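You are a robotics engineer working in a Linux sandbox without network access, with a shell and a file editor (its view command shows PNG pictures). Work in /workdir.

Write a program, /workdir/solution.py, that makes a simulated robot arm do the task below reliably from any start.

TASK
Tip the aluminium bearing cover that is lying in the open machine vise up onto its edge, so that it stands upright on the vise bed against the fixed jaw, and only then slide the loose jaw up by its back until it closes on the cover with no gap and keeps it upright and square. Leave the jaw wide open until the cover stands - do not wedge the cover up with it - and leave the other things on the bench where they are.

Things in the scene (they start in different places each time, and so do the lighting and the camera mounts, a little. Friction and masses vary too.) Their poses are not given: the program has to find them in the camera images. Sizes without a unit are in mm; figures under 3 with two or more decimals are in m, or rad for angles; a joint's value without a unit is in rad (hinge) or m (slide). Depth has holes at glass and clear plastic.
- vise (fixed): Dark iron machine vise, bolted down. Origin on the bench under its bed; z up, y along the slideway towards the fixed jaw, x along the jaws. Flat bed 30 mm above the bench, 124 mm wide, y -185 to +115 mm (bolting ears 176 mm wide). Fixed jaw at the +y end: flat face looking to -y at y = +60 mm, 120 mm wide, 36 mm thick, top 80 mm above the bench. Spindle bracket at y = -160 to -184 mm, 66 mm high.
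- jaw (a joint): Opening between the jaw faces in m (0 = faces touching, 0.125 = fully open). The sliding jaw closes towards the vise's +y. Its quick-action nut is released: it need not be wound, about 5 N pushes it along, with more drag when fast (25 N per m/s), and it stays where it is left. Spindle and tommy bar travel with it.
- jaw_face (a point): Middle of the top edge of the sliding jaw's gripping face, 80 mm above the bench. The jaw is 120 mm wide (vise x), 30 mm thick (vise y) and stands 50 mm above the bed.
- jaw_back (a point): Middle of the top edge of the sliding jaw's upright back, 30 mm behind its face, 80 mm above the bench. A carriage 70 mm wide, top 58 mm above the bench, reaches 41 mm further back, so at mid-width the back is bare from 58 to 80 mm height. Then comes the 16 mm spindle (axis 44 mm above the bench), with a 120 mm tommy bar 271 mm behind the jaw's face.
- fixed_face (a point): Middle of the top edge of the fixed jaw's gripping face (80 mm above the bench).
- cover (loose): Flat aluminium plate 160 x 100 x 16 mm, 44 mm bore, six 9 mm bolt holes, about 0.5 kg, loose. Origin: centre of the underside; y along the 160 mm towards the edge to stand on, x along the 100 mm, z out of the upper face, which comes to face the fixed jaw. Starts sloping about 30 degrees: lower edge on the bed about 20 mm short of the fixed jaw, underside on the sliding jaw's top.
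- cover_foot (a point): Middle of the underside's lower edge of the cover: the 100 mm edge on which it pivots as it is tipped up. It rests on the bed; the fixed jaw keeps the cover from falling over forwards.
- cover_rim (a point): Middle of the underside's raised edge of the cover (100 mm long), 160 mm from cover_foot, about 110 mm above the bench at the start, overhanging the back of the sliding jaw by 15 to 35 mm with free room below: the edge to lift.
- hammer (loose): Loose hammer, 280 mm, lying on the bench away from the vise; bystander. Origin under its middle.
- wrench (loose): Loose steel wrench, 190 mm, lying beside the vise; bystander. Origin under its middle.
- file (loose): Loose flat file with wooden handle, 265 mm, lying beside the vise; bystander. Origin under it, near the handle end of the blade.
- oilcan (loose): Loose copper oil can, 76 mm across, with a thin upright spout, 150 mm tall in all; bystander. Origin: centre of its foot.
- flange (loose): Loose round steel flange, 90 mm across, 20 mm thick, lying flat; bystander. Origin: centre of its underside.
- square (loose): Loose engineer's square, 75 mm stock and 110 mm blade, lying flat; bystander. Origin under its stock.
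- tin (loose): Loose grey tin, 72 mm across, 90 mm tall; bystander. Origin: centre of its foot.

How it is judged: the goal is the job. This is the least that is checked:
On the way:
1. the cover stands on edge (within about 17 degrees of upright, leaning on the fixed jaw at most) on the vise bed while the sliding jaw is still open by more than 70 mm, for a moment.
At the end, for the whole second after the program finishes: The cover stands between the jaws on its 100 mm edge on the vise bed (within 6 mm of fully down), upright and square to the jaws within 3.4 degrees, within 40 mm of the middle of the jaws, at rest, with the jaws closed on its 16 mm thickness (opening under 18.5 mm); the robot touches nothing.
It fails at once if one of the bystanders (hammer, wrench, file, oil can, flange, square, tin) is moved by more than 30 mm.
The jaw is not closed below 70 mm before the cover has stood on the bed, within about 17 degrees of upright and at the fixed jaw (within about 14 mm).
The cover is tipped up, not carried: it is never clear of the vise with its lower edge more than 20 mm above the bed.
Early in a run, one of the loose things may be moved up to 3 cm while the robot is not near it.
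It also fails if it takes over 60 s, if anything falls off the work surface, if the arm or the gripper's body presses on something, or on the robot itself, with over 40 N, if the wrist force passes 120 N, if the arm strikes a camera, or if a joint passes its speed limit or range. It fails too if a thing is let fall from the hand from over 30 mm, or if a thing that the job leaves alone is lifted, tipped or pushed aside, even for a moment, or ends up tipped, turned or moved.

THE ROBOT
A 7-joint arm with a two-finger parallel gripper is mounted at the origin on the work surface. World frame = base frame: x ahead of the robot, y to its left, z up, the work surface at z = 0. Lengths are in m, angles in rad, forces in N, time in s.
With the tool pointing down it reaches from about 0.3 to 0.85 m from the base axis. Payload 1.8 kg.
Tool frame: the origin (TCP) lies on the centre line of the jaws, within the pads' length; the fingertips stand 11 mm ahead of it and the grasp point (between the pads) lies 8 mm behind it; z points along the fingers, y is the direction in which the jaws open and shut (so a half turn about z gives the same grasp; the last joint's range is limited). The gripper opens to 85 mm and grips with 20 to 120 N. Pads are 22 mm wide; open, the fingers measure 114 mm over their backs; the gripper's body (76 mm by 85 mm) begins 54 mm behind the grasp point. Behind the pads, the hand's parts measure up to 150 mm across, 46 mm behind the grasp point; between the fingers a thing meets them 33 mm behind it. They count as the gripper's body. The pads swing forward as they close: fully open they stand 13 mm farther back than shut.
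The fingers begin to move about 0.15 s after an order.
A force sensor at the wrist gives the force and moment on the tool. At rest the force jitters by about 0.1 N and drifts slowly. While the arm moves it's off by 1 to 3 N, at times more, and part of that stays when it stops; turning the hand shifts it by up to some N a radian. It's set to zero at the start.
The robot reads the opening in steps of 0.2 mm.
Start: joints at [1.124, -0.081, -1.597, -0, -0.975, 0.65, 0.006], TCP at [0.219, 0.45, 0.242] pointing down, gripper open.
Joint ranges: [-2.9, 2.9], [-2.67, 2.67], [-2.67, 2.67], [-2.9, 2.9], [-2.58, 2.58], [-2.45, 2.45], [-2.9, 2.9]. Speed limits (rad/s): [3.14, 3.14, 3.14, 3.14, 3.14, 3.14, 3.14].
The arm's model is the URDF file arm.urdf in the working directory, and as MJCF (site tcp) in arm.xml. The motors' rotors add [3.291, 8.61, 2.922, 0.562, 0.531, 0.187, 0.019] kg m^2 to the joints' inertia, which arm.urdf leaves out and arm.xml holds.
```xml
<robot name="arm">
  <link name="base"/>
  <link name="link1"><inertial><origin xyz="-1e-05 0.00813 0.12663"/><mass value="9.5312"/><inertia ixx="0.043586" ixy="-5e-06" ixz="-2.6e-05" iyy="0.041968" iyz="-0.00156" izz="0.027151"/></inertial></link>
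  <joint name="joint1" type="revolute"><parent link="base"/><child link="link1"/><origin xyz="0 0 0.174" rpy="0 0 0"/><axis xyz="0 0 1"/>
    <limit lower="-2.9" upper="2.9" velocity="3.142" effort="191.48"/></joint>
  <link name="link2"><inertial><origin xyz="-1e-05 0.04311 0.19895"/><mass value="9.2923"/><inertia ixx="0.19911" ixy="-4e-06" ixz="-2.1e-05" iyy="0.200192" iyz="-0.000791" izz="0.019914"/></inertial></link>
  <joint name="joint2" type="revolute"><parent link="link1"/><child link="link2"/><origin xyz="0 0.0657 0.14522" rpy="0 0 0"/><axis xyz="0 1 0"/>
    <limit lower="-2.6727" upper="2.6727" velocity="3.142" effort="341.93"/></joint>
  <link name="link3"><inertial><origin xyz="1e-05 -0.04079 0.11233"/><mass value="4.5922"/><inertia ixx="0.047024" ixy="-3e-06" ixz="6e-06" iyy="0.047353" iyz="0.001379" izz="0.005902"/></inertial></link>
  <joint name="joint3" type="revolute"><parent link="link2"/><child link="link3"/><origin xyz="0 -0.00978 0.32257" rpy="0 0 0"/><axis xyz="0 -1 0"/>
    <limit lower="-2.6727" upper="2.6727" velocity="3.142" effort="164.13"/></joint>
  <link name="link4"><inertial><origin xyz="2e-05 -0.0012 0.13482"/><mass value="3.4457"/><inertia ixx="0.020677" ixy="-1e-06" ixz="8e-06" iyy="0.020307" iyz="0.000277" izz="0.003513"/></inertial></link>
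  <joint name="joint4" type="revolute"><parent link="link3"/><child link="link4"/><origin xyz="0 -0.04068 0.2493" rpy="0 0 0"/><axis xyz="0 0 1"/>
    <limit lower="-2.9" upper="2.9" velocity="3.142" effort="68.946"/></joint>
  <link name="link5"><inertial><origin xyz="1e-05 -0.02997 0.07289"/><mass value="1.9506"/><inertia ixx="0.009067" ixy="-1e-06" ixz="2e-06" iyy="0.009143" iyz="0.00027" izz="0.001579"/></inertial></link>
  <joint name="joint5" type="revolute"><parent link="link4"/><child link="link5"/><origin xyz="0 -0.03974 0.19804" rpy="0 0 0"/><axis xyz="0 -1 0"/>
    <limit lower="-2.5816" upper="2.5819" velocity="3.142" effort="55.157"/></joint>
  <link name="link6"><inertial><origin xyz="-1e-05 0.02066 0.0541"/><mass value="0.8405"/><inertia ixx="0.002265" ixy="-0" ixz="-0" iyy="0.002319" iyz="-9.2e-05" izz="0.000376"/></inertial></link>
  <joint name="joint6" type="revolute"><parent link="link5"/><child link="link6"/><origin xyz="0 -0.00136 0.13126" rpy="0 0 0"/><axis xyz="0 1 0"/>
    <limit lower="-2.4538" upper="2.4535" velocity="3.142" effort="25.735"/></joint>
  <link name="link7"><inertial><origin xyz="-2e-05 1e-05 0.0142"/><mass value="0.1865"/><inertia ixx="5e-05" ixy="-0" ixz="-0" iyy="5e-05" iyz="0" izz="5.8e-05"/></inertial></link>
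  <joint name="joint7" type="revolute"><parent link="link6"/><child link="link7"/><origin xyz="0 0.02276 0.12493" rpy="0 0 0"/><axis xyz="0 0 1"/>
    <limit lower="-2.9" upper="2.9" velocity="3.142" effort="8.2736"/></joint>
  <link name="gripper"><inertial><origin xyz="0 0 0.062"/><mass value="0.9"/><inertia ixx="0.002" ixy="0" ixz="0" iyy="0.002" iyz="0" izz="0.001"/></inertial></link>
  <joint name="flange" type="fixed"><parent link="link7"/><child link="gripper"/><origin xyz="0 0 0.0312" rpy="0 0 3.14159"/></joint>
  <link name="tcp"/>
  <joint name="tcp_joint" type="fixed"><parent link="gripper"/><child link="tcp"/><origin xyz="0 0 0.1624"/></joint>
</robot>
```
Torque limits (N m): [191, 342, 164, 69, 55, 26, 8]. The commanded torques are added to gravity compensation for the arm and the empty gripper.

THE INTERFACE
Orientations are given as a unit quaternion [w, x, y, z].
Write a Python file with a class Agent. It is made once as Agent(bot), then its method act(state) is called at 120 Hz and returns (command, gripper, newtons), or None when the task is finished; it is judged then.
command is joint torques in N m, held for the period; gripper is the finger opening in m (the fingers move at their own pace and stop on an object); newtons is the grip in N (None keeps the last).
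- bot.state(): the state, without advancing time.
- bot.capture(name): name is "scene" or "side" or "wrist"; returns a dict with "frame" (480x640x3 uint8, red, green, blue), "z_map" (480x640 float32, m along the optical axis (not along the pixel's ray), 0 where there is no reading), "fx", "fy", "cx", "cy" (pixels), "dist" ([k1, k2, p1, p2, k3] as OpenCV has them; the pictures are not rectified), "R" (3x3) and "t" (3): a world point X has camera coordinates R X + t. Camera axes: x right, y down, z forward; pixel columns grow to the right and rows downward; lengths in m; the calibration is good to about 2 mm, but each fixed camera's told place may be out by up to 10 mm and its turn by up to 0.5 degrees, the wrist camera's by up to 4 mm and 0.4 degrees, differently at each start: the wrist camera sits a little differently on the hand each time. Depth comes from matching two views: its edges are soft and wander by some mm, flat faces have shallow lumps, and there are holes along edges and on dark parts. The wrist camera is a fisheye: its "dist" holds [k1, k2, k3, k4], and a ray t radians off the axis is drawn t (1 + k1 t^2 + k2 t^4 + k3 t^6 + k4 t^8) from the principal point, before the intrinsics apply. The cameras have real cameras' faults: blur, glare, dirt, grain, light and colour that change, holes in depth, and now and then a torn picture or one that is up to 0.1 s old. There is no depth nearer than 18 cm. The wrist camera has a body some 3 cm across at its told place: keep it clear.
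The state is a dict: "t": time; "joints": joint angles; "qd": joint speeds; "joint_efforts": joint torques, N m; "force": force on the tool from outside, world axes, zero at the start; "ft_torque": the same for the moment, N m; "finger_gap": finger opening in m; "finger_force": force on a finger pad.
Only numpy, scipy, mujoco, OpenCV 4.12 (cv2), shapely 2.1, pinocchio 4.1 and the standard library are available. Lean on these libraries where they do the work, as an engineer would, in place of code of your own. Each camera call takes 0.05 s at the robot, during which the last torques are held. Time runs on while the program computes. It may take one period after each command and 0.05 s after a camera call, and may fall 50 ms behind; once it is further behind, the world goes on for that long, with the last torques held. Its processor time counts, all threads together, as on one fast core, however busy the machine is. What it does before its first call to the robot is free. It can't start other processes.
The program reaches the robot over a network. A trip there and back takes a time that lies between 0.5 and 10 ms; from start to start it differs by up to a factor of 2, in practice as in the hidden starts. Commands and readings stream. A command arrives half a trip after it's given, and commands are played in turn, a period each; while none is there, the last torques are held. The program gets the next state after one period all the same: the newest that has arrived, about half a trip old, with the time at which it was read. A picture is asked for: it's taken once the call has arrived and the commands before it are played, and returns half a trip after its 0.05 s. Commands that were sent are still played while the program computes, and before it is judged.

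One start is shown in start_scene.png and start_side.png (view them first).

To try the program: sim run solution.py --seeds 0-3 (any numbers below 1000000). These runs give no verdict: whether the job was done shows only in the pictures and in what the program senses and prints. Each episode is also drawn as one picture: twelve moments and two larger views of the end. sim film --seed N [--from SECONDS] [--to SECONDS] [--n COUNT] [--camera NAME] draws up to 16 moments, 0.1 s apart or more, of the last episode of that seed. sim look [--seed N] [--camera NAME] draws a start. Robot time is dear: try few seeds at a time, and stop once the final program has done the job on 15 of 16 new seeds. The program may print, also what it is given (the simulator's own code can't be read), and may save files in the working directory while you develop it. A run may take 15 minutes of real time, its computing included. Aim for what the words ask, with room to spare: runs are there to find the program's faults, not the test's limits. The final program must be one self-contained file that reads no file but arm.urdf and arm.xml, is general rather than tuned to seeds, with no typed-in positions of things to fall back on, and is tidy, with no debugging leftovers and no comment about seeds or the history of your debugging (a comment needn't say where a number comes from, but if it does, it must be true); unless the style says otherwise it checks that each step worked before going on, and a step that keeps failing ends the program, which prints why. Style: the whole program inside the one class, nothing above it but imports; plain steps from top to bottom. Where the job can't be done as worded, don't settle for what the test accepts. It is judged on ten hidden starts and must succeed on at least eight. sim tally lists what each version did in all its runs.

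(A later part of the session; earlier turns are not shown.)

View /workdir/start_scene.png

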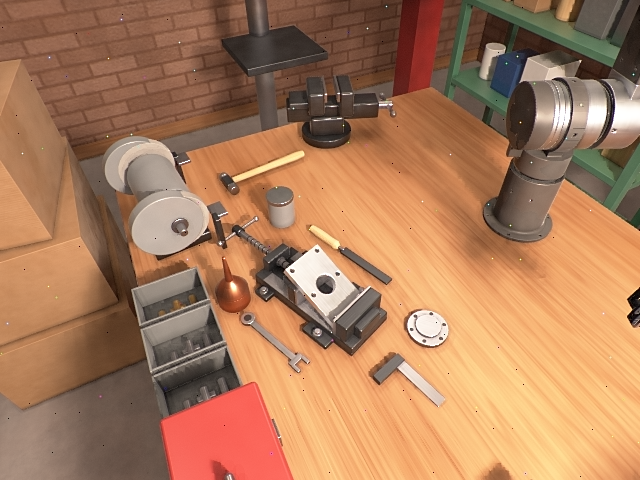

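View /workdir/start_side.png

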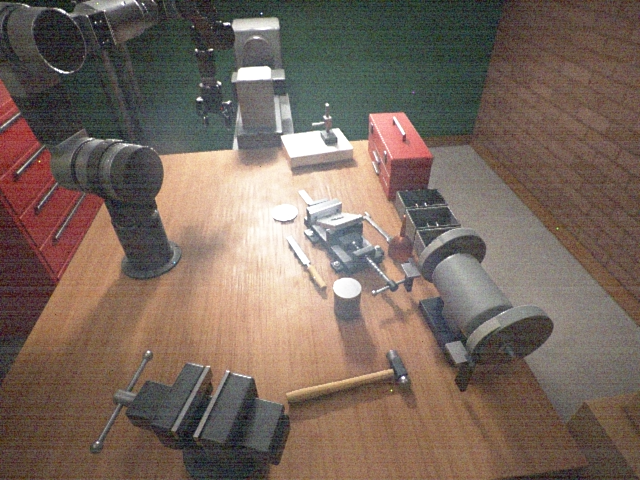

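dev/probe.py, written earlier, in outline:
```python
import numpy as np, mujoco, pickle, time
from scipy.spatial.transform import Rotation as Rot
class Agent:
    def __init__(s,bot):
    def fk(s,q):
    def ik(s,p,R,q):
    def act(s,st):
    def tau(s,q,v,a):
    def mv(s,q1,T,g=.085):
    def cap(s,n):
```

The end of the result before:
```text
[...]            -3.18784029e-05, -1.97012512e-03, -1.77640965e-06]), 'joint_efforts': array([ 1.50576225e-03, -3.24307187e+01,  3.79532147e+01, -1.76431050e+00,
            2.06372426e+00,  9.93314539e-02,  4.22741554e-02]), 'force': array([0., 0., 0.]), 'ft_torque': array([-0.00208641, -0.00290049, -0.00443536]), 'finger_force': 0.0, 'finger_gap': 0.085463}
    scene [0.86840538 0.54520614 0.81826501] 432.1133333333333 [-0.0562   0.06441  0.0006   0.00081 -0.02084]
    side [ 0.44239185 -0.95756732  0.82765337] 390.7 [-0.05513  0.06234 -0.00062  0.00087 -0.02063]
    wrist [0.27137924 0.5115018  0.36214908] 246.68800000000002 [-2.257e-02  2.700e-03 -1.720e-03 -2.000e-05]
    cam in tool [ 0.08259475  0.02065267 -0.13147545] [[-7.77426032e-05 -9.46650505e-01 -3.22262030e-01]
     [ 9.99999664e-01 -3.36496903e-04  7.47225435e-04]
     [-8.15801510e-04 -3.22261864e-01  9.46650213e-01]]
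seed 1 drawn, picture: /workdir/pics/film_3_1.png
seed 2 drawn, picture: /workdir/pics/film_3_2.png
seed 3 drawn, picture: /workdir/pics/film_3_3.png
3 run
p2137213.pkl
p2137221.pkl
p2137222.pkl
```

```bash
cd /workdir; cat > dev/v.py <<'E'
import pickle,glob,numpy as np,cv2
np.set_printoptions(precision=3,suppress=True,linewidth=200)
def cloud(c):
    K=np.array([[c['fx'],0,c['cx']],[0,c['fy'],c['cy']],[0,0,1]]); v,u=np.nonzero(c['z_map']>0)
    uv=np.c_[u,v].astype(float)[:,None]; D=np.array(c['dist'],float)
    xy=(cv2.fisheye.undistortPoints(uv,K,D) if len(D)==4 else cv2.undistortPoints(uv,K,D))[:,0]
    P=np.c_[xy,np.ones(len(xy))]*c['z_map'][v,u][:,None]
    return (P-c['t'])@c['R'], c['frame'][v,u]
def top(c,x0=.3,y0=-.3,S=.6,res=.00125):
    P,C=cloud(c); n=int(S/res); o=np.argsort(P[:,2]); P=P[o]
    im=np.zeros((n,n,3),np.uint8); col=cv2.applyColorMap(np.clip((P[:,2]+.02)/.17*255,0,255).astype(np.uint8)[:,None],cv2.COLORMAP_TURBO)[:,0]
    i=((P[:,0]-x0)/res).astype(int); j=n-1-((P[:,1]-y0)/res).astype(int); k=(i>=0)&(i<n)&(j>=0)&(j<n)
    im[j[k],i[k]]=col[k]; return im
if __name__=='__main__':
  for n,f in enumerate(sorted(glob.glob('data/p*'))):
    caps,L=pickle.load(open(f,'rb'))
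    r1=np.hstack([top(caps[i]) for i in (0,1,5,7)]); r2=np.hstack([cv2.resize(caps[i]['frame'][...,::-1],(640,480)) for i in (5,7,9)])
    cv2.imwrite('pics/d%d.png'%n,np.vstack([r1,r2]))
    print('err',np.abs(L[:,1:8]-L[:,22:29]).max(0)*1e3, (L[-1,1:8]-L[-1,22:29])*1e3)
    print(L[10:290:20,np.r_[0,8:15,36:43]])
E
python dev/v.py
```

View /workdir/pics/d0.png

View /workdir/pics/film_3_1.png

```text
err [ 7.674  5.916  9.934 12.09  11.102  7.895 20.673] [ 5.655  5.738  8.647 -7.333  7.981  7.826 13.996]
[[  0.375  -0.024   0.      0.005  -0.     -0.001   0.003  -0.024  -6.71    1.929   0.135  -0.404  -0.081   0.069  -0.047]
 [  0.542  -0.18    0.001   0.035  -0.003  -0.007   0.026  -0.181 -15.681  -0.265   9.037  -1.276   0.004   0.451  -0.45 ]
 [  0.708  -0.41    0.003   0.08   -0.008  -0.015   0.059  -0.411 -17.39   -0.439  11.72   -1.741  -0.684   1.095  -0.475]
 [  0.875  -0.643   0.005   0.126  -0.012  -0.024   0.092  -0.645 -17.802   1.959  11.254  -2.127  -1.851   1.076  -0.52 ]
 [  1.042  -0.827   0.006   0.162  -0.015  -0.031   0.118  -0.83  -16.863   6.558  10.859  -2.633  -2.878   1.094  -0.557]
 [  1.208  -0.928   0.007   0.182  -0.017  -0.035   0.133  -0.932 -14.047   9.202  10.538  -3.021  -2.836   1.126  -0.567]
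 [  1.375  -0.928   0.007   0.182  -0.017  -0.035   0.133  -0.932 -11.078  12.563  10.582  -2.649  -2.779   1.103  -0.555]
 [  1.542  -0.827   0.006   0.162  -0.015  -0.031   0.118  -0.83   -8.401  17.051   9.656  -2.475  -2.721   1.022  -0.523]
 [  1.708  -0.643   0.005   0.126  -0.012  -0.024   0.092  -0.645  -5.156  14.803   9.205  -2.378  -2.579   0.996  -0.476]
 [  1.875  -0.41    0.003   0.08   -0.008  -0.015   0.059  -0.411  -3.067  15.023   8.902  -2.248  -2.5     0.935  -0.421]
 [  2.042  -0.18    0.001   0.035  -0.003  -0.007   0.026  -0.181  -2.891  14.5     8.577  -2.331  -2.517   0.92   -0.377]
 [  2.208  -0.024   0.      0.005  -0.     -0.001   0.003  -0.024  -5.435  16.432   9.135  -2.485  -2.468   0.916  -0.356]
 [  2.375  -0.      0.      0.     -0.     -0.      0.     -0.     -7.195  16.133   9.597  -2.715  -2.471   0.912  -0.36 ]
 [  2.542  -0.      0.      0.     -0.     -0.      0.     -0.     -7.761  14.761   9.823  -2.728  -2.48    0.932  -0.362]]
err [ 7.622  5.992  9.971 11.823 11.1    7.891 20.649] [ 5.57   5.718  8.777 -7.32   7.927  7.807 13.983]
[[  0.375  -0.024   0.      0.005  -0.     -0.001   0.003  -0.024  -7.726   2.284   0.347  -0.49   -0.126   0.05   -0.049]
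 [  0.542  -0.18    0.001   0.035  -0.003  -0.007   0.026  -0.181 -15.29   -0.441   9.216  -1.228  -0.079   0.459  -0.455]
 [  0.708  -0.409   0.003   0.08   -0.008  -0.015   0.059  -0.411 -17.357  -0.515  11.797  -1.836  -0.735   1.109  -0.474]
 [  0.875  -0.643   0.005   0.126  -0.012  -0.024   0.092  -0.645 -17.856   2.379  11.6    -2.174  -1.741   1.037  -0.52 ]
 [  1.042  -0.827   0.006   0.162  -0.015  -0.031   0.118  -0.83  -16.466   5.926  10.887  -2.629  -2.988   1.059  -0.555]
 [  1.208  -0.928   0.007   0.182  -0.017  -0.035   0.133  -0.932 -14.436   8.941  11.025  -2.953  -2.717   1.106  -0.563]
 [  1.375  -0.928   0.007   0.182  -0.017  -0.035   0.133  -0.932 -11.204  12.532  10.369  -2.704  -2.742   1.101  -0.552]
 [  1.542  -0.827   0.006   0.162  -0.015  -0.031   0.118  -0.83   -8.025  16.797   9.571  -2.446  -2.711   1.058  -0.524]
 [  1.708  -0.643   0.005   0.126  -0.012  -0.024   0.092  -0.645  -4.859  15.123   9.012  -2.278  -2.604   1.     -0.476]
 [  1.875  -0.41    0.003   0.08   -0.008  -0.015   0.059  -0.411  -3.274  15.101   8.585  -2.283  -2.55    0.959  -0.422]
 [  2.042  -0.18    0.001   0.035  -0.003  -0.007   0.026  -0.181  -3.189  15.76    8.08   -2.285  -2.608   0.925  -0.379]
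 [  2.208  -0.024   0.      0.005  -0.     -0.001   0.003  -0.024  -5.73   13.671   9.176  -2.507  -2.421   0.932  -0.354]
 [  2.375  -0.      0.      0.     -0.     -0.      0.     -0.     -7.624  14.131   9.796  -2.747  -2.523   0.97   -0.36 ]
 [  2.542  -0.      0.      0.     -0.     -0.      0.     -0.     -8.183  15.421   9.584  -2.795  -2.488   0.937  -0.359]]
err [ 7.728  5.838  9.956 11.768 11.145  7.899 20.657] [ 5.845  5.745  8.605 -7.384  7.971  7.816 13.987]
[[  0.375  -0.024   0.      0.005  -0.     -0.001   0.003  -0.024  -7.026   1.478   0.784  -0.431  -0.049   0.061  -0.049]
 [  0.542  -0.18    0.001   0.035  -0.003  -0.007   0.026  -0.181 -15.94    0.005   9.015  -1.256  -0.078   0.478  -0.451]
 [  0.708  -0.409   0.003   0.08   -0.008  -0.015   0.059  -0.411 -17.716   0.073  11.654  -1.754  -0.676   1.081  -0.474]
 [  0.875  -0.643   0.005   0.126  -0.012  -0.024   0.092  -0.645 -17.255   2.653  11.752  -2.143  -1.779   1.045  -0.522]
 [  1.042  -0.827   0.006   0.162  -0.015  -0.031   0.118  -0.83  -16.788   4.535  11.49   -2.593  -2.975   1.067  -0.556]
 [  1.208  -0.928   0.007   0.182  -0.017  -0.035   0.133  -0.932 -14.733   9.095  10.85   -3.117  -2.689   1.11   -0.562]
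 [  1.375  -0.928   0.007   0.182  -0.017  -0.035   0.133  -0.932 -11.356  12.843  10.616  -2.68   -2.699   1.095  -0.552]
 [  1.542  -0.827   0.006   0.162  -0.015  -0.031   0.118  -0.83   -8.305  18.159   9.504  -2.514  -2.684   1.01   -0.519]
 [  1.708  -0.643   0.005   0.126  -0.012  -0.024   0.092  -0.645  -5.433  14.708   8.809  -2.344  -2.605   1.001  -0.474]
 [  1.875  -0.41    0.003   0.08   -0.008  -0.015   0.059  -0.411  -3.191  15.672   8.283  -2.238  -2.57    0.93   -0.424]
 [  2.042  -0.18    0.001   0.035  -0.003  -0.007   0.026  -0.181  -3.239  14.296   8.947  -2.343  -2.456   0.917  -0.377]
 [  2.208  -0.024   0.      0.005  -0.     -0.001   0.003  -0.024  -5.182  13.83    9.644  -2.551  -2.514   0.94   -0.355]
 [  2.375  -0.      0.      0.     -0.     -0.      0.     -0.     -8.095  14.991  10.033  -2.824  -2.447   0.927  -0.358]
 [  2.542  -0.      0.      0.     -0.     -0.      0.     -0.     -7.642  15.561   9.544  -2.695  -2.454   0.916  -0.358]]
```

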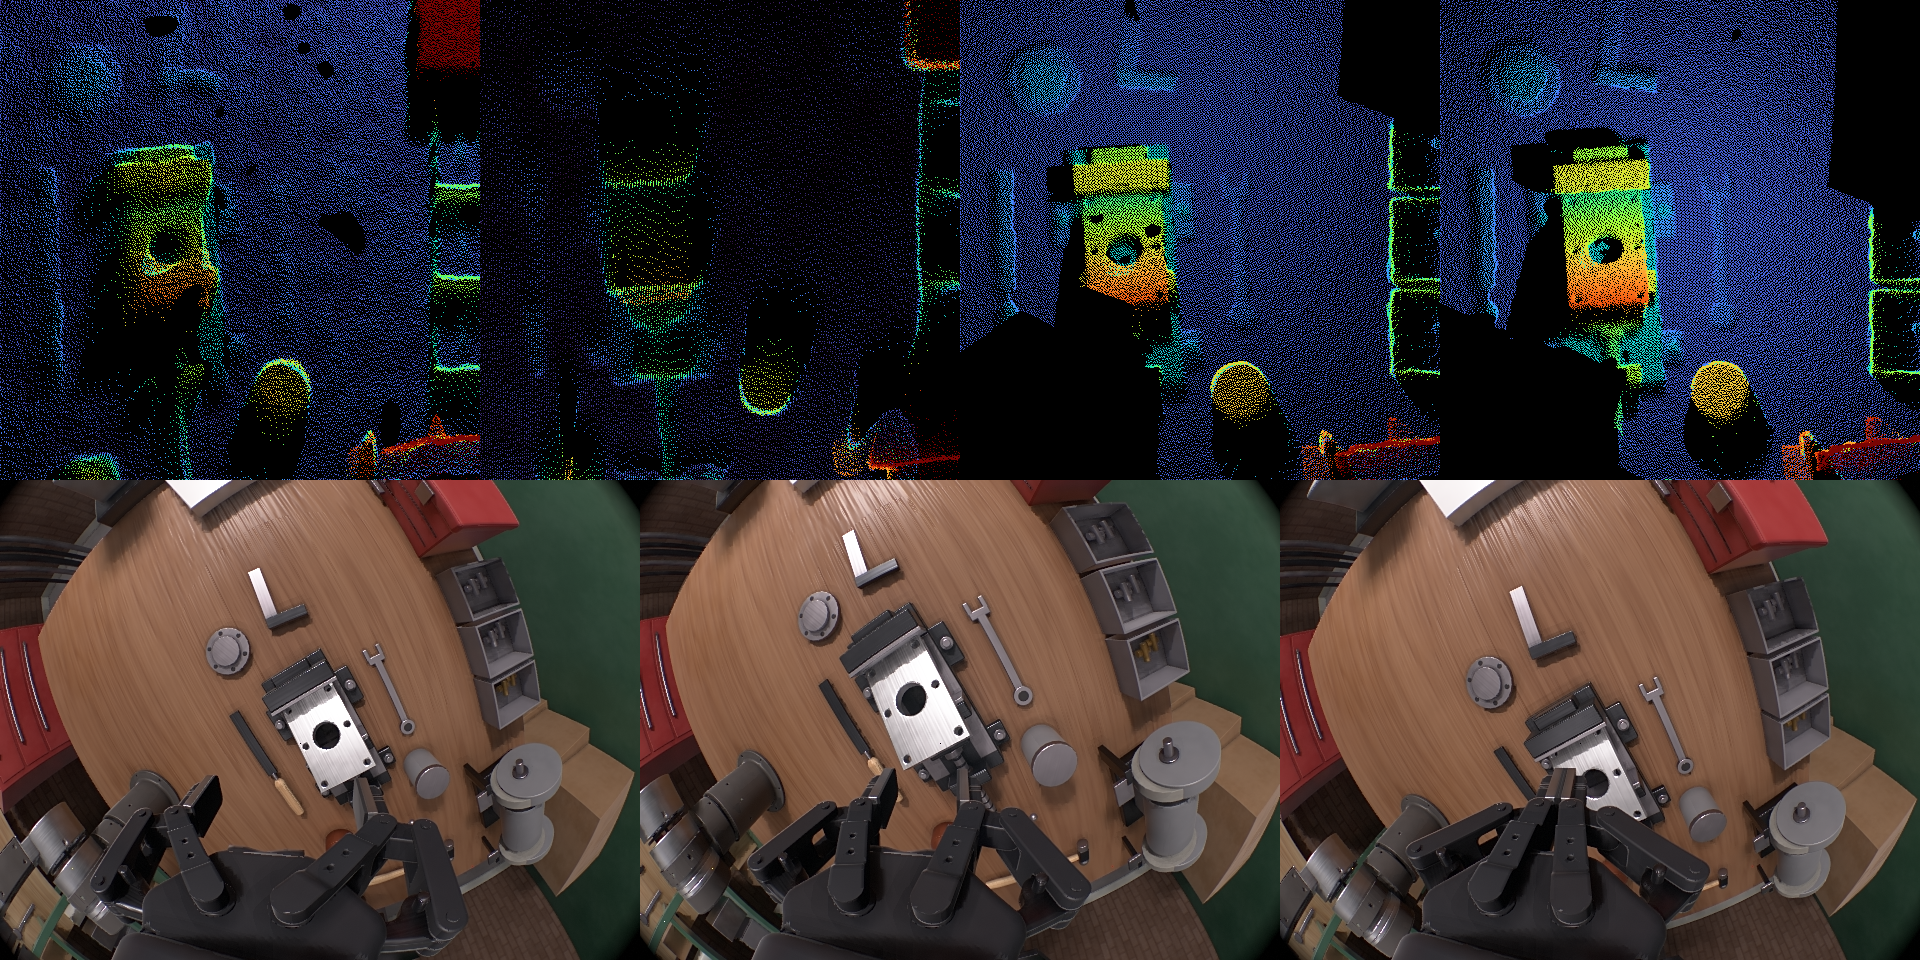

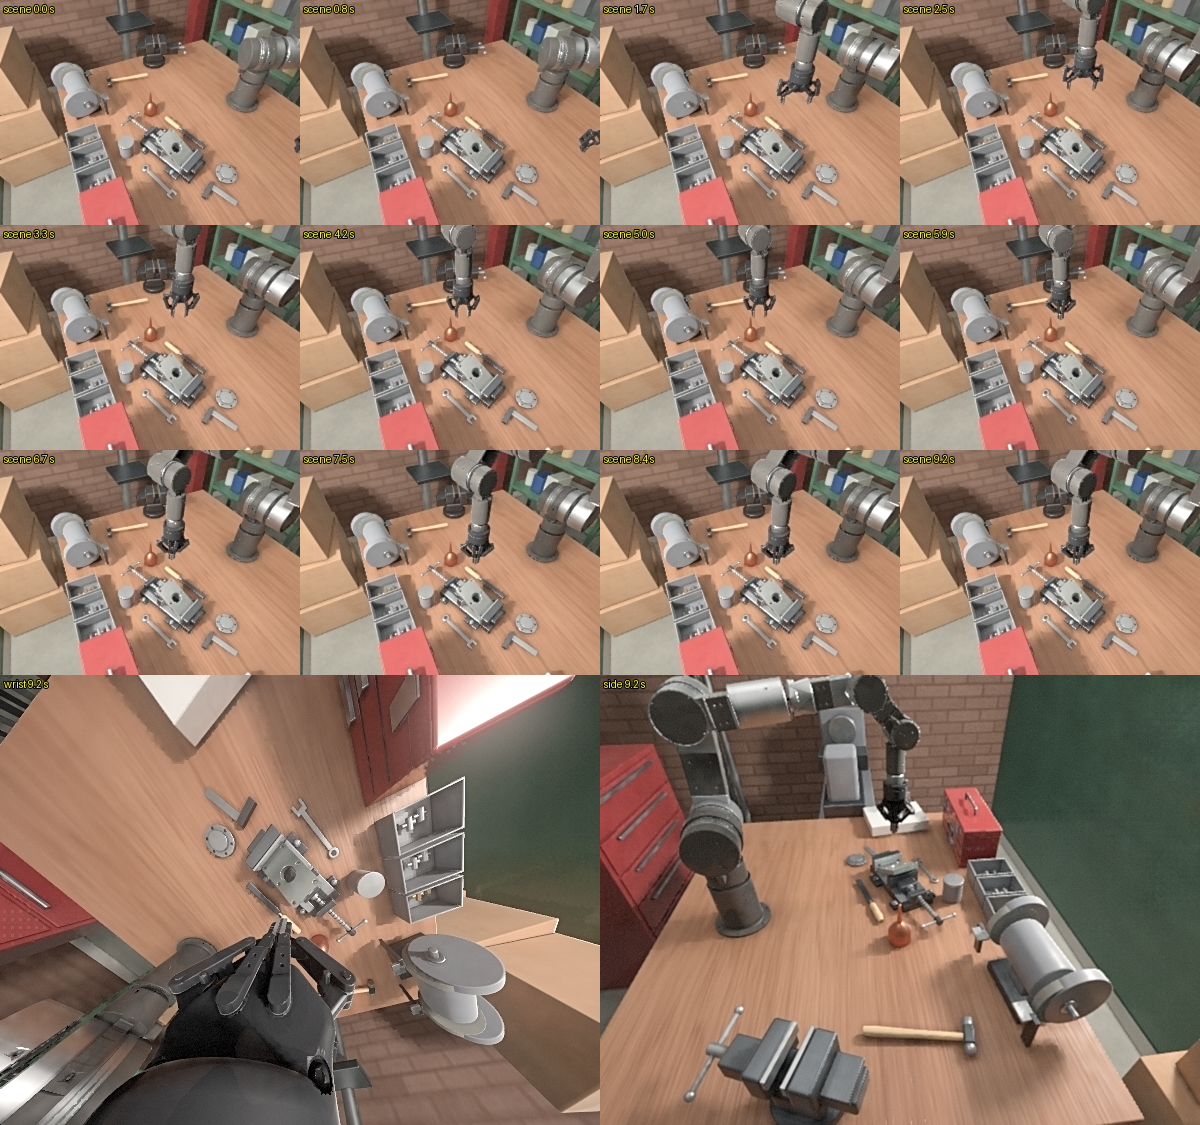

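```bash
cd /workdir; cat > dev/a.py <<'E'
import sys; sys.path.insert(0,'dev')
from v import *; from probe import *
A=Agent(None); m=mujoco.MjModel.from_xml_path('arm.xml'); d=mujoco.MjData(m)
for f in sorted(glob.glob('data/p*')):
    caps,L=pickle.load(open(f,'rb'))
    for c in caps:
        P,_=cloud(c); k=(np.abs(P[:,2])<.015)&(P[:,0]>.2)&(P[:,0]<.75)&(np.abs(P[:,1])<.35); Q=P[k]
        for i in range(5):
            w=np.linalg.lstsq(np.c_[Q[:,:2]-[.55,0],np.ones(len(Q))],Q[:,2],rcond=None)[0]; r=np.c_[Q[:,:2]-[.55,0],np.ones(len(Q))]@w-Q[:,2]; Q=Q[np.abs(r)<2.5*r.std()]
        p,R,_=A.fk(c['q']); print(c['name'],w*1e3,r.std()*1e3, R.T@(-c['R'].T@c['t']-p)*1e3 if c['name']=='wrist' else '')
    print(np.diff(L[:20,0]))
    rows=[]
    for l in L:
        d.qpos[:]=l[22:29]; d.qvel[:]=l[8:15]; d.qacc[:]=l[15:22]; mujoco.mj_inverse(m,d); idd=d.qfrc_inverse.copy()
        d.qvel[:]=0;d.qacc[:]=0;mujoco.mj_inverse(m,d); g=d.qfrc_inverse.copy()
        rows.append(np.r_[l[36:43]+g-idd,l[50:57]-g-l[36:43],g])
    rows=np.array(rows)
    for j in range(7):
        v=L[:,29+j]; k=np.abs(v)>.03
        X=np.c_[np.sign(v),v,np.ones(len(v))][k]; w=np.linalg.lstsq(X,rows[k,j],rcond=None)[0]
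        print(j,w,(X@w-rows[k,j]).std().round(2),'eff-cmd',rows[:,7+j].std().round(3),'g',rows[:,14+j].min().round(1),rows[:,14+j].max().round(1), 'qd noise',v[-20:].std().round(4),L[-20:,22+j].std())
print(L[::25,np.r_[0,43:50]])
E
python dev/a.py
```

```text
scene [ 3.629 -2.86  -2.104] 2.5743941275801583 
side [  2.002  -4.072 -11.021] 2.321574058674282 
wrist [-3.556 -2.048 -0.835] 0.8593037960001544 [  82.327   20.649 -130.667]
scene [ 1.966 -3.926 -1.909] 2.562904855546067 
side [  3.411  -3.818 -10.846] 2.2866857127925386 
wrist [-3.32  -1.937 -0.935] 1.0349404987037338 [  82.344   20.636 -130.702]
wrist [-3.352 -1.691 -0.979] 1.0386163626640537 [  82.345   20.65  -130.673]
wrist [-3.674 -1.703 -0.724] 0.9609003832235947 [  82.349   20.648 -130.706]
wrist [-3.551 -1.702 -0.705] 0.958284910639689 [  82.329   20.647 -130.68 ]
wrist [-3.418 -1.685 -0.511] 0.9136805570884287 [  82.337   20.663 -130.705]
wrist [-3.53  -1.9   -0.488] 0.9232751770363771 [  82.337   20.63  -130.664]
[0.008 0.008 0.008 0.008 0.008 0.008 0.008 0.008 0.008 0.008 0.008 0.008 0.008 0.008 0.008 0.008 0.008 0.008 0.008]
0 [8.049 5.107 0.021] 0.44 eff-cmd 0.717 g 0.0 0.0 qd noise 0.0019 1.8203805408997262e-05
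1 [7.755 5.421 7.755] 0.63 eff-cmd 1.227 g -42.2 -32.8 qd noise 0.0019 1.1132073403496219e-05
2 [5.069 1.501 5.069] 0.4 eff-cmd 0.632 g 36.9 37.4 qd noise 0.0017 1.449977754155004e-05
3 [0. 0. 0.] nan eff-cmd 0.15 g -1.8 -1.7 qd noise 0.0015 1.4956151267619289e-05
4 [ 2.577 -0.856  0.049] 0.07 eff-cmd 0.141 g 2.2 2.8 qd noise 0.0015 1.246112995320371e-05
5 [0.946 0.194 0.006] 0.02 eff-cmd 0.06 g -0.0 0.1 qd noise 0.0018 1.4722884888708487e-05
6 [0.362 0.219 0.   ] 0.01 eff-cmd 0.052 g -0.0 0.0 qd noise 0.0018 1.7546031291695852e-05
scene [ 3.785  3.397 -5.324] 2.6429050500709 
side [-0.746  2.219 -1.083] 2.8746997486551225 
wrist [-1.839 -1.952 -0.902] 0.9071463614221045 [  82.331   20.647 -130.691]
scene [ 3.957  3.178 -5.323] 2.6344538913071793 
side [-2.198  2.661 -1.269] 2.932638643326873 
wrist [-1.947 -1.984 -1.449] 1.0394161415539866 [  82.344   20.643 -130.676]
wrist [-1.819 -1.942 -1.457] 1.0414731268667239 [  82.331   20.641 -130.676]
wrist [-2.209 -2.052 -1.26 ] 0.933230210906164 [  82.338   20.628 -130.707]
wrist [-1.959 -1.962 -1.272] 0.9374735053551765 [  82.345   20.639 -130.693]
wrist [-2.08  -1.828 -1.075] 0.9277281270633548 [  82.334   20.644 -130.684]
wrist [-1.871 -1.819 -1.05 ] 0.9264983999528008 [  82.336   20.634 -130.7  ]
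[0.008 0.008 0.008 0.008 0.008 0.008 0.008 0.008 0.008 0.008 0.008 0.008 0.008 0.008 0.008 0.008 0.008 0.008 0.008]
0 [8.052 5.101 0.021] 0.46 eff-cmd 0.714 g 0.0 0.0 qd noise 0.0012 1.3959977723331477e-05
1 [7.706 6.307 7.706] 0.7 eff-cmd 1.219 g -42.2 -32.8 qd noise 0.0019 1.5071609730381419e-05
2 [5.058 1.641 5.058] 0.41 eff-cmd 0.615 g 36.9 37.4 qd noise 0.0018 1.458812139980347e-05
3 [0. 0. 0.] nan eff-cmd 0.149 g -1.8 -1.7 qd noise 0.0017 1.7079673548669093e-05
4 [ 2.564 -0.625  0.046] 0.07 eff-cmd 0.14 g 2.2 2.8 qd noise 0.0016 1.5570814702774314e-05
5 [0.95  0.152 0.007] 0.02 eff-cmd 0.059 g -0.0 0.1 qd noise 0.0013 1.5462675072383653e-05
6 [0.362 0.219 0.   ] 0.01 eff-cmd 0.052 g -0.0 0.0 qd noise 0.0018 1.7426686340333337e-05
scene [-1.583  5.664 -3.671] 2.519356144301143 
side [6.879 2.582 0.194] 2.849004548804126 
wrist [ 3.234 -2.919  0.403] 0.8587777591212159 [  82.333   20.653 -130.7  ]
scene [-2.27   4.054 -3.359] 2.568149067952384 
side [6.104 3.844 0.383] 2.841932697479288 
wrist [ 3.259 -2.701 -1.817] 1.0438688866335344 [  82.33    20.636 -130.701]
wrist [ 3.564 -2.735 -1.797] 1.0383838713027107 [  82.333   20.645 -130.697]
wrist [ 3.338 -2.469 -2.053] 0.9576166209840239 [  82.328   20.639 -130.707]
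wrist [ 3.25  -2.399 -2.074] 0.9520278104381664 [  82.339   20.623 -130.71 ]
wrist [ 3.304 -2.602 -1.721] 0.918644883798132 [  82.327   20.65  -130.711]
wrist [ 3.259 -2.697 -1.706] 0.9198939711329525 [  82.324   20.639 -130.681]
[0.008 0.008 0.008 0.008 0.008 0.008 0.008 0.008 0.008 0.008 0.008 0.008 0.008 0.008 0.008 0.008 0.008 0.008 0.008]
0 [8.051 5.102 0.02 ] 0.45 eff-cmd 0.721 g 0.0 0.0 qd noise 0.0017 1.8012093338776286e-05
1 [7.744 5.626 7.744] 0.68 eff-cmd 1.188 g -42.2 -32.8 qd noise 0.002 1.6996123256035276e-05
2 [5.085 1.277 5.085] 0.41 eff-cmd 0.642 g 36.9 37.4 qd noise 0.0015 1.0629561281914212e-05
3 [0. 0. 0.] nan eff-cmd 0.151 g -1.8 -1.7 qd noise 0.0016 1.6520701146350514e-05
4 [ 2.566 -0.626  0.042] 0.07 eff-cmd 0.141 g 2.2 2.8 qd noise 0.0019 1.6894376447019517e-05
5 [0.951 0.146 0.007] 0.02 eff-cmd 0.061 g -0.0 0.1 qd noise 0.0017 1.3784802185379718e-05
6 [0.362 0.219 0.   ] 0.01 eff-cmd 0.053 g -0.0 0.0 qd noise 0.0017 1.5248691311209822e-05
[[ 0.292  0.269  0.074  0.537  0.022 -0.008 -0.006  0.085]
 [ 0.5   -0.567  0.062  0.434  0.037  0.046 -0.01   0.085]
 [ 0.708  0.351  1.229  2.051  0.042  0.034 -0.003  0.085]
 [ 0.917  0.079 -0.979  0.609  0.042  0.015 -0.007  0.085]
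 [ 1.125  0.439  0.622  1.29   0.041 -0.008  0.003  0.085]
 [ 1.333  1.017 -1.745 -2.793  0.019 -0.031  0.003  0.085]
 [ 1.542  0.563  1.585 -2.297 -0.014 -0.044 -0.003  0.085]
 [ 1.75   0.434 -2.03  -0.03  -0.043 -0.026 -0.007  0.085]
 [ 1.958 -0.714 -0.65   0.993 -0.055 -0.013  0.002  0.085]
 [ 2.167 -0.136 -0.203  0.755 -0.019 -0.009 -0.002  0.085]
 [ 2.375 -0.272  0.22   0.492  0.012 -0.01  -0.     0.085]
 [ 2.583 -0.195  0.035  0.643  0.004 -0.011 -0.007  0.085]
 [ 2.908 -0.204  0.326  0.514  0.013  0.001 -0.009  0.085]
 [ 3.117  0.364  0.31   0.765  0.009  0.001 -0.002  0.065]
 [ 3.325  0.561 -0.587  0.96   0.026 -0.006  0.001  0.04 ]
 [ 3.533  1.617  0.502  1.093  0.014 -0.013 -0.008  0.04 ]
 [ 3.742  0.139 -0.723  0.524  0.012 -0.026  0.005  0.04 ]
 [ 3.95   1.004  0.552  1.102  0.007 -0.022 -0.002  0.04 ]
 [ 4.158 -1.822  0.298  1.036  0.004 -0.023 -0.009  0.04 ]
 [ 4.367 -0.55   0.151  0.492 -0.004 -0.029  0.001  0.04 ]
 [ 4.575  0.42   0.682  1.066 -0.012 -0.028 -0.003  0.04 ]
 [ 4.783  0.421  0.15   0.708 -0.    -0.014 -0.001  0.04 ]
 [ 4.992  0.29   0.14   0.657  0.011 -0.014 -0.002  0.04 ]
 [ 5.2    0.462  0.406  0.535  0.002 -0.023  0.008  0.04 ]
 [ 5.533  0.299  0.158  0.85   0.012 -0.025  0.003  0.034]
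 [ 5.742  0.981 -0.865  1.004 -0.005 -0.02  -0.005  0.003]
 [ 5.95  -0.421 -0.333 -0.181  0.005 -0.01  -0.004  0.   ]
 [ 6.158  0.436  0.372  0.541  0.009 -0.011 -0.006  0.   ]
 [ 6.367 -0.054  2.002  0.319  0.018 -0.018  0.004  0.   ]
 [ 6.575  1.064 -0.244 -0.981  0.021 -0.013  0.     0.   ]
 [ 6.783  1.072  0.296 -0.187  0.023 -0.013 -0.002  0.   ]
 [ 6.992  0.285 -0.531  0.877  0.028 -0.02   0.     0.   ]
 [ 7.2   -0.01  -0.126  0.789  0.017 -0.012 -0.004  0.   ]
 [ 7.408 -0.471  0.243  0.854  0.013 -0.023 -0.007  0.   ]
 [ 7.617 -0.215 -0.027  0.612  0.011 -0.012 -0.001  0.   ]]
numpy/_core/_methods.py:222: RuntimeWarning: Degrees of freedom <= 0 for slice
  ret = _var(a, axis=axis, dtype=dtype, out=out, ddof=ddof,
numpy/_core/_methods.py:180: RuntimeWarning: invalid value encountered in divide
  arrmean = um.true_divide(arrmean, div, out=arrmean,
numpy/_core/_methods.py:214: RuntimeWarning: invalid value encountered in scalar divide
  ret = ret.dtype.type(ret / rcount)
```

```bash
cd /workdir; cat > dev/b.py <<'E'
import sys; sys.path.insert(0,'dev')
from v import *
ims=[]
for f in sorted(glob.glob('data/p*')):
    caps,L=pickle.load(open(f,'rb'))
    a=top(caps[7],.36,-.26,.44,.00069)[:637,:637]; a=cv2.dilate(a,np.ones((2,2)))
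    b=top(caps[0],.36,-.26,.44,.00069)[:637,:637]; b=cv2.dilate(b,np.ones((3,3)))
    ims.append(np.vstack([a,b]))
cv2.imwrite('pics/d.png',np.hstack(ims))
P,_=cloud(caps[7]); k=(P[:,0]>.78)&(P[:,1]<-.2)&(P[:,1]>-.6)&(P[:,0]<1); print(P[k,2].max())
P,_=cloud(caps[0])
for x in np.arange(.1,1,.05):
    print('%.2f'%x,' '.join('%3d'%(np.r_[0,P[(abs(P[:,0]-x)<.025)&(abs(P[:,1]-y)<.025),2]].max()*100) for y in np.arange(-.7,.5,.05)))
E
python dev/b.py
```

View /workdir/pics/d.png

```text
0.21928413854390316
0.10   0   0  11  12  10  10   0   0   0   0   0   0   0  39  39  37   0   0   0   0   0   0   0   0
0.15  12   0  12  12  12   0   0   0   0   0   0   0   0   0   0   0   0   0   0   0   0   0  12   0
0.20  14  17  18  18  11   0   0   1   1   0   0   0   0   0   0   0   0   0   0   0   0   0   0   0
0.25  15  17  18  18  12   0   0   0   1   2   2   0   0   0   0   0   0   0   0   0   0   0  29  26
0.30  16  17  18  18   1   0   0   0   1  10  10   5   0   0   0   0   0   0   0   0   0   0  29  28
0.35  14  17  18  18   0   0   0   0   2   4   6   4   2   2   1   1   1   0   0   0   0   0   0   0
0.40  11  14  14   0   1   0   0   1   4   5   1   3   4   4   0   1   1   1   0   0   0   0   0   0
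0.45   0   0   0   0   2   0   0   1   4   4   4   6   7  10  10   5   4   0   0   1   0   0   0   0
0.50   0   0   0   0   1   0   0   0   3   4   3   6  10  11  10   7   7   7   2   2   1   0   0   0
0.55   0   0   0   0   1   0   0   1   3   8   8   8   9  10   9   7   8   6   1   2   1   0   0   0
0.60   0   0   0   0   1   0   0   0   0   8   8   8   0   0   5   7   8   5   2   0   0   0   0   0
0.65   0   0   0   1   2   2   0   0   0   0   0   0   0   0   0   0   0   0   1   0   0   0   0   0
0.70   0   0   0   0   0   1   2   2   0   0   0   0   0   0   0   0   0   0   0   0   0   0   0   0
0.75   3   1   9  11  11   0   0   1  12  15   0   0   0   0   0   0   0   0   0   0   0   0   0   0
0.80   0   0   9  17  17  17  17  17  19  20   0   0   0   0   0   0   0   2  17  17  17  17   0   0
0.85   0   0   0  20  20  18  18  18  20  21  13   5   4   6   4   6   5   6  17  18  17  17   0   0
0.90   0   0   0  20  21  18  18  17  20  21   4   5   4   6   3   6   5   7  17  17  17  20   0   0
0.95   0   0   1   5  20   1   2   1   6  18   4   6   4   6   2   6   5   3  17  17  17  17   0   0
```

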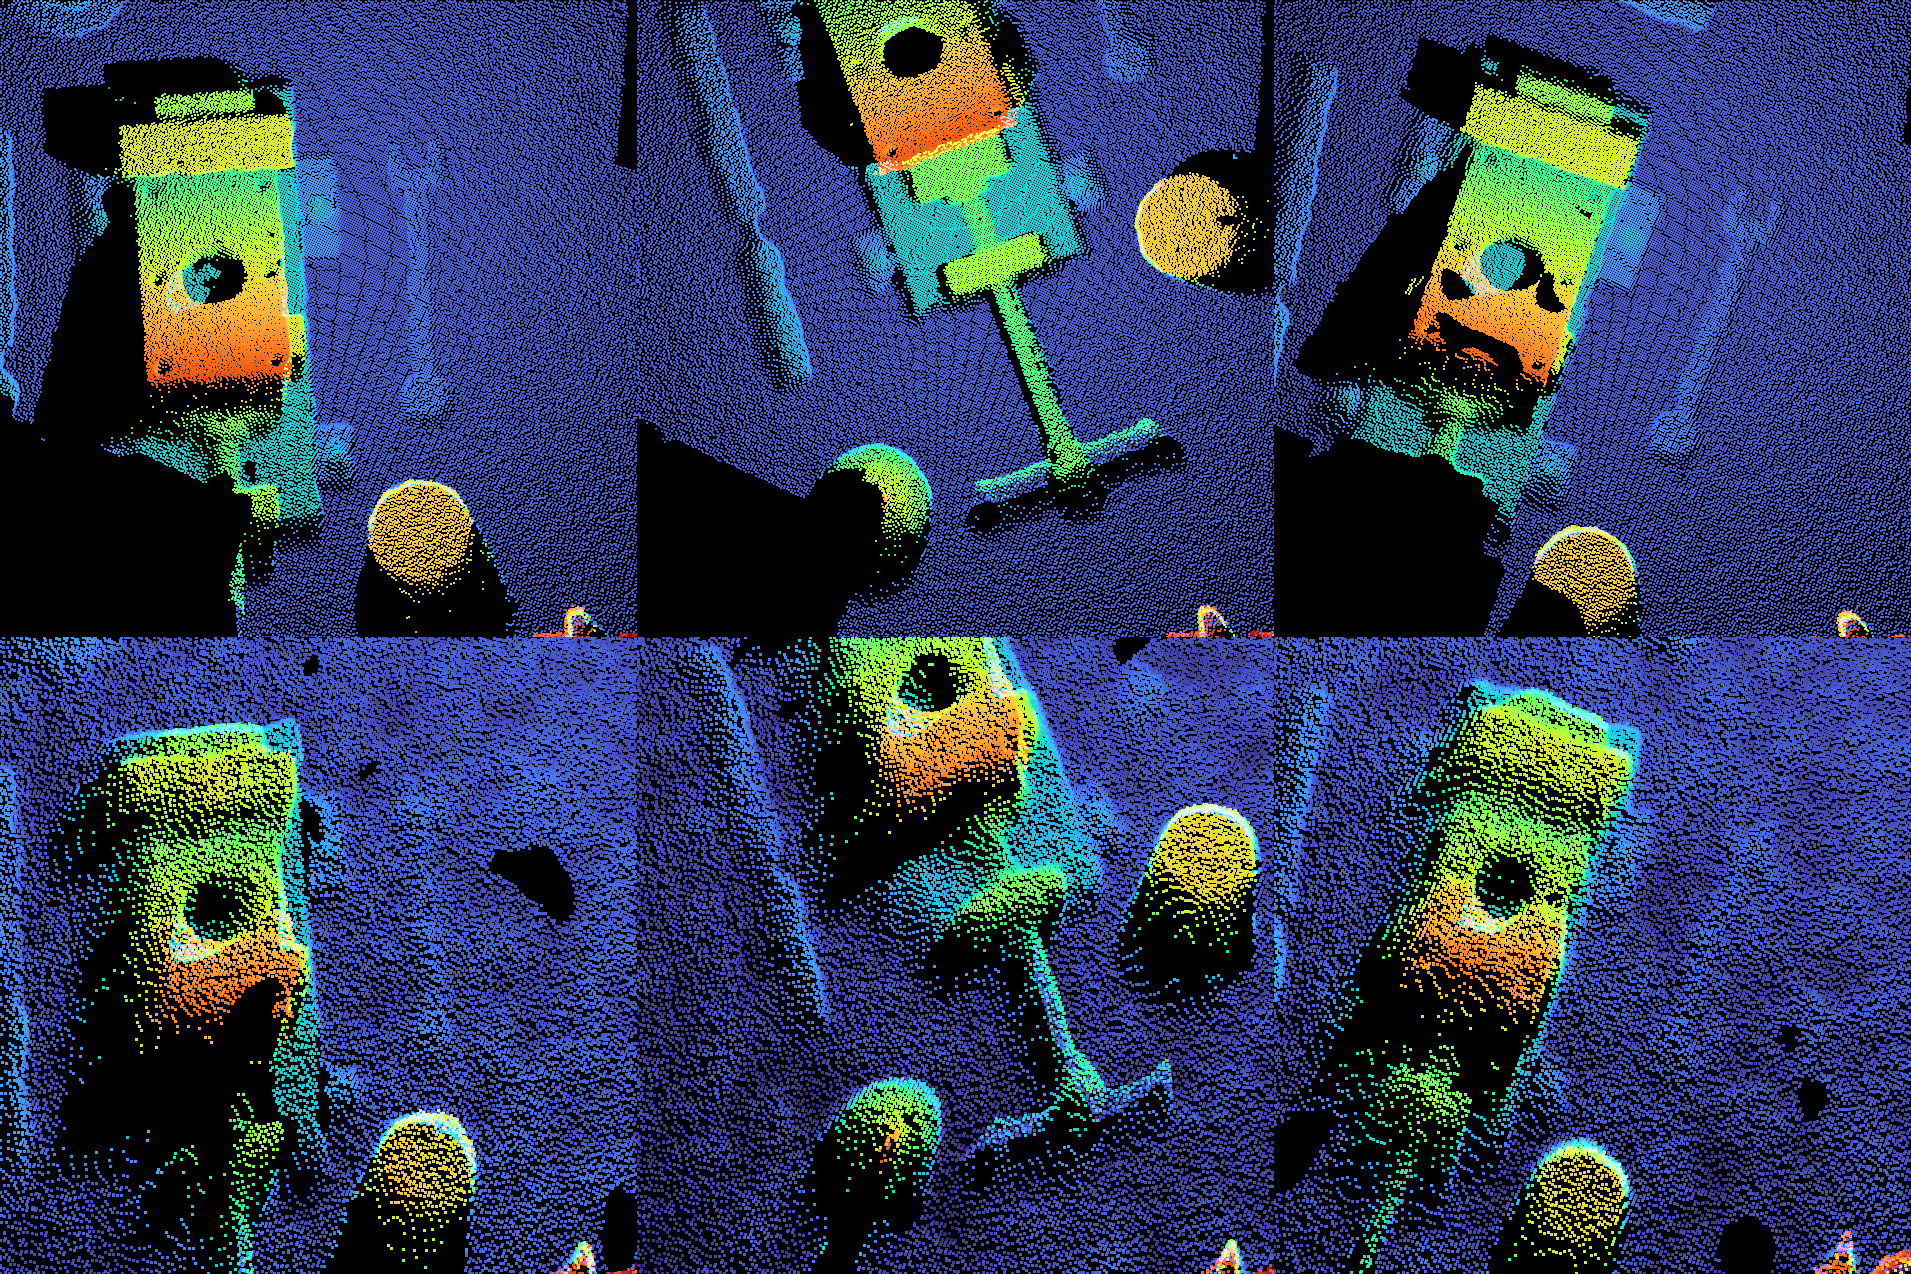

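```bash
cd /workdir; cat > dev/plot.py <<'E'
import numpy as np,cv2
COL=[(0,0,220),(0,150,0),(220,0,0),(0,140,220),(180,0,180),(150,150,0),(60,60,60)]
def plot(t,panels,fn,W=1700,H=210,marks=()):
    ims=[]
    for name,Y in panels:
        Y=np.asarray(Y).reshape(len(t),-1); im=np.full((H,W,3),255,np.uint8); lo,hi=np.nanmin(Y),np.nanmax(Y)+1e-9
        fx=lambda a:60+(a-t[0])/(t[-1]-t[0])*(W-70); fy=lambda a:H-8-(a-lo)/(hi-lo)*(H-16)
        for s in np.arange(np.ceil(t[0]),t[-1]): cv2.line(im,(int(fx(s)),0),(int(fx(s)),H),(225,)*3); cv2.putText(im,'%d'%s,(int(fx(s)),H-2),0,.4,(0,0,0))
        for v in np.linspace(lo,hi,5): cv2.putText(im,'%.3g'%v,(0,int(fy(v))+4),0,.4,(0,0,0))
        if lo<0<hi: cv2.line(im,(60,int(fy(0))),(W,int(fy(0))),(180,)*3)
        for j in range(Y.shape[1]): cv2.polylines(im,[np.c_[fx(t),fy(Y[:,j])].astype(np.int32)],False,COL[j%7])
        cv2.putText(im,name,(70,14),0,.5,(0,0,0)); im[-1]=0; ims.append(im)
    cv2.imwrite(fn,np.vstack(ims))
E
cat > dev/c.py <<'E'
import sys; sys.path.insert(0,'dev')
from v import *; from plot import *
caps,L=pickle.load(open(sorted(glob.glob('data/p*'))[0],'rb')); L=L[:600]
plot(L[:,0],[('e',(L[:,1:8]-L[:,22:29])*1e3),('ev',(L[:,8:15]-L[:,29:36])[:,:3]),('ev',(L[:,8:15]-L[:,29:36])[:,3:]),('tau',L[:,36:39]),('eff',L[:,50:53]-L[0,50:53]),('F',L[:,43:46])],'pics/p.png')
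E
python dev/c.py
```

View /workdir/pics/p.png

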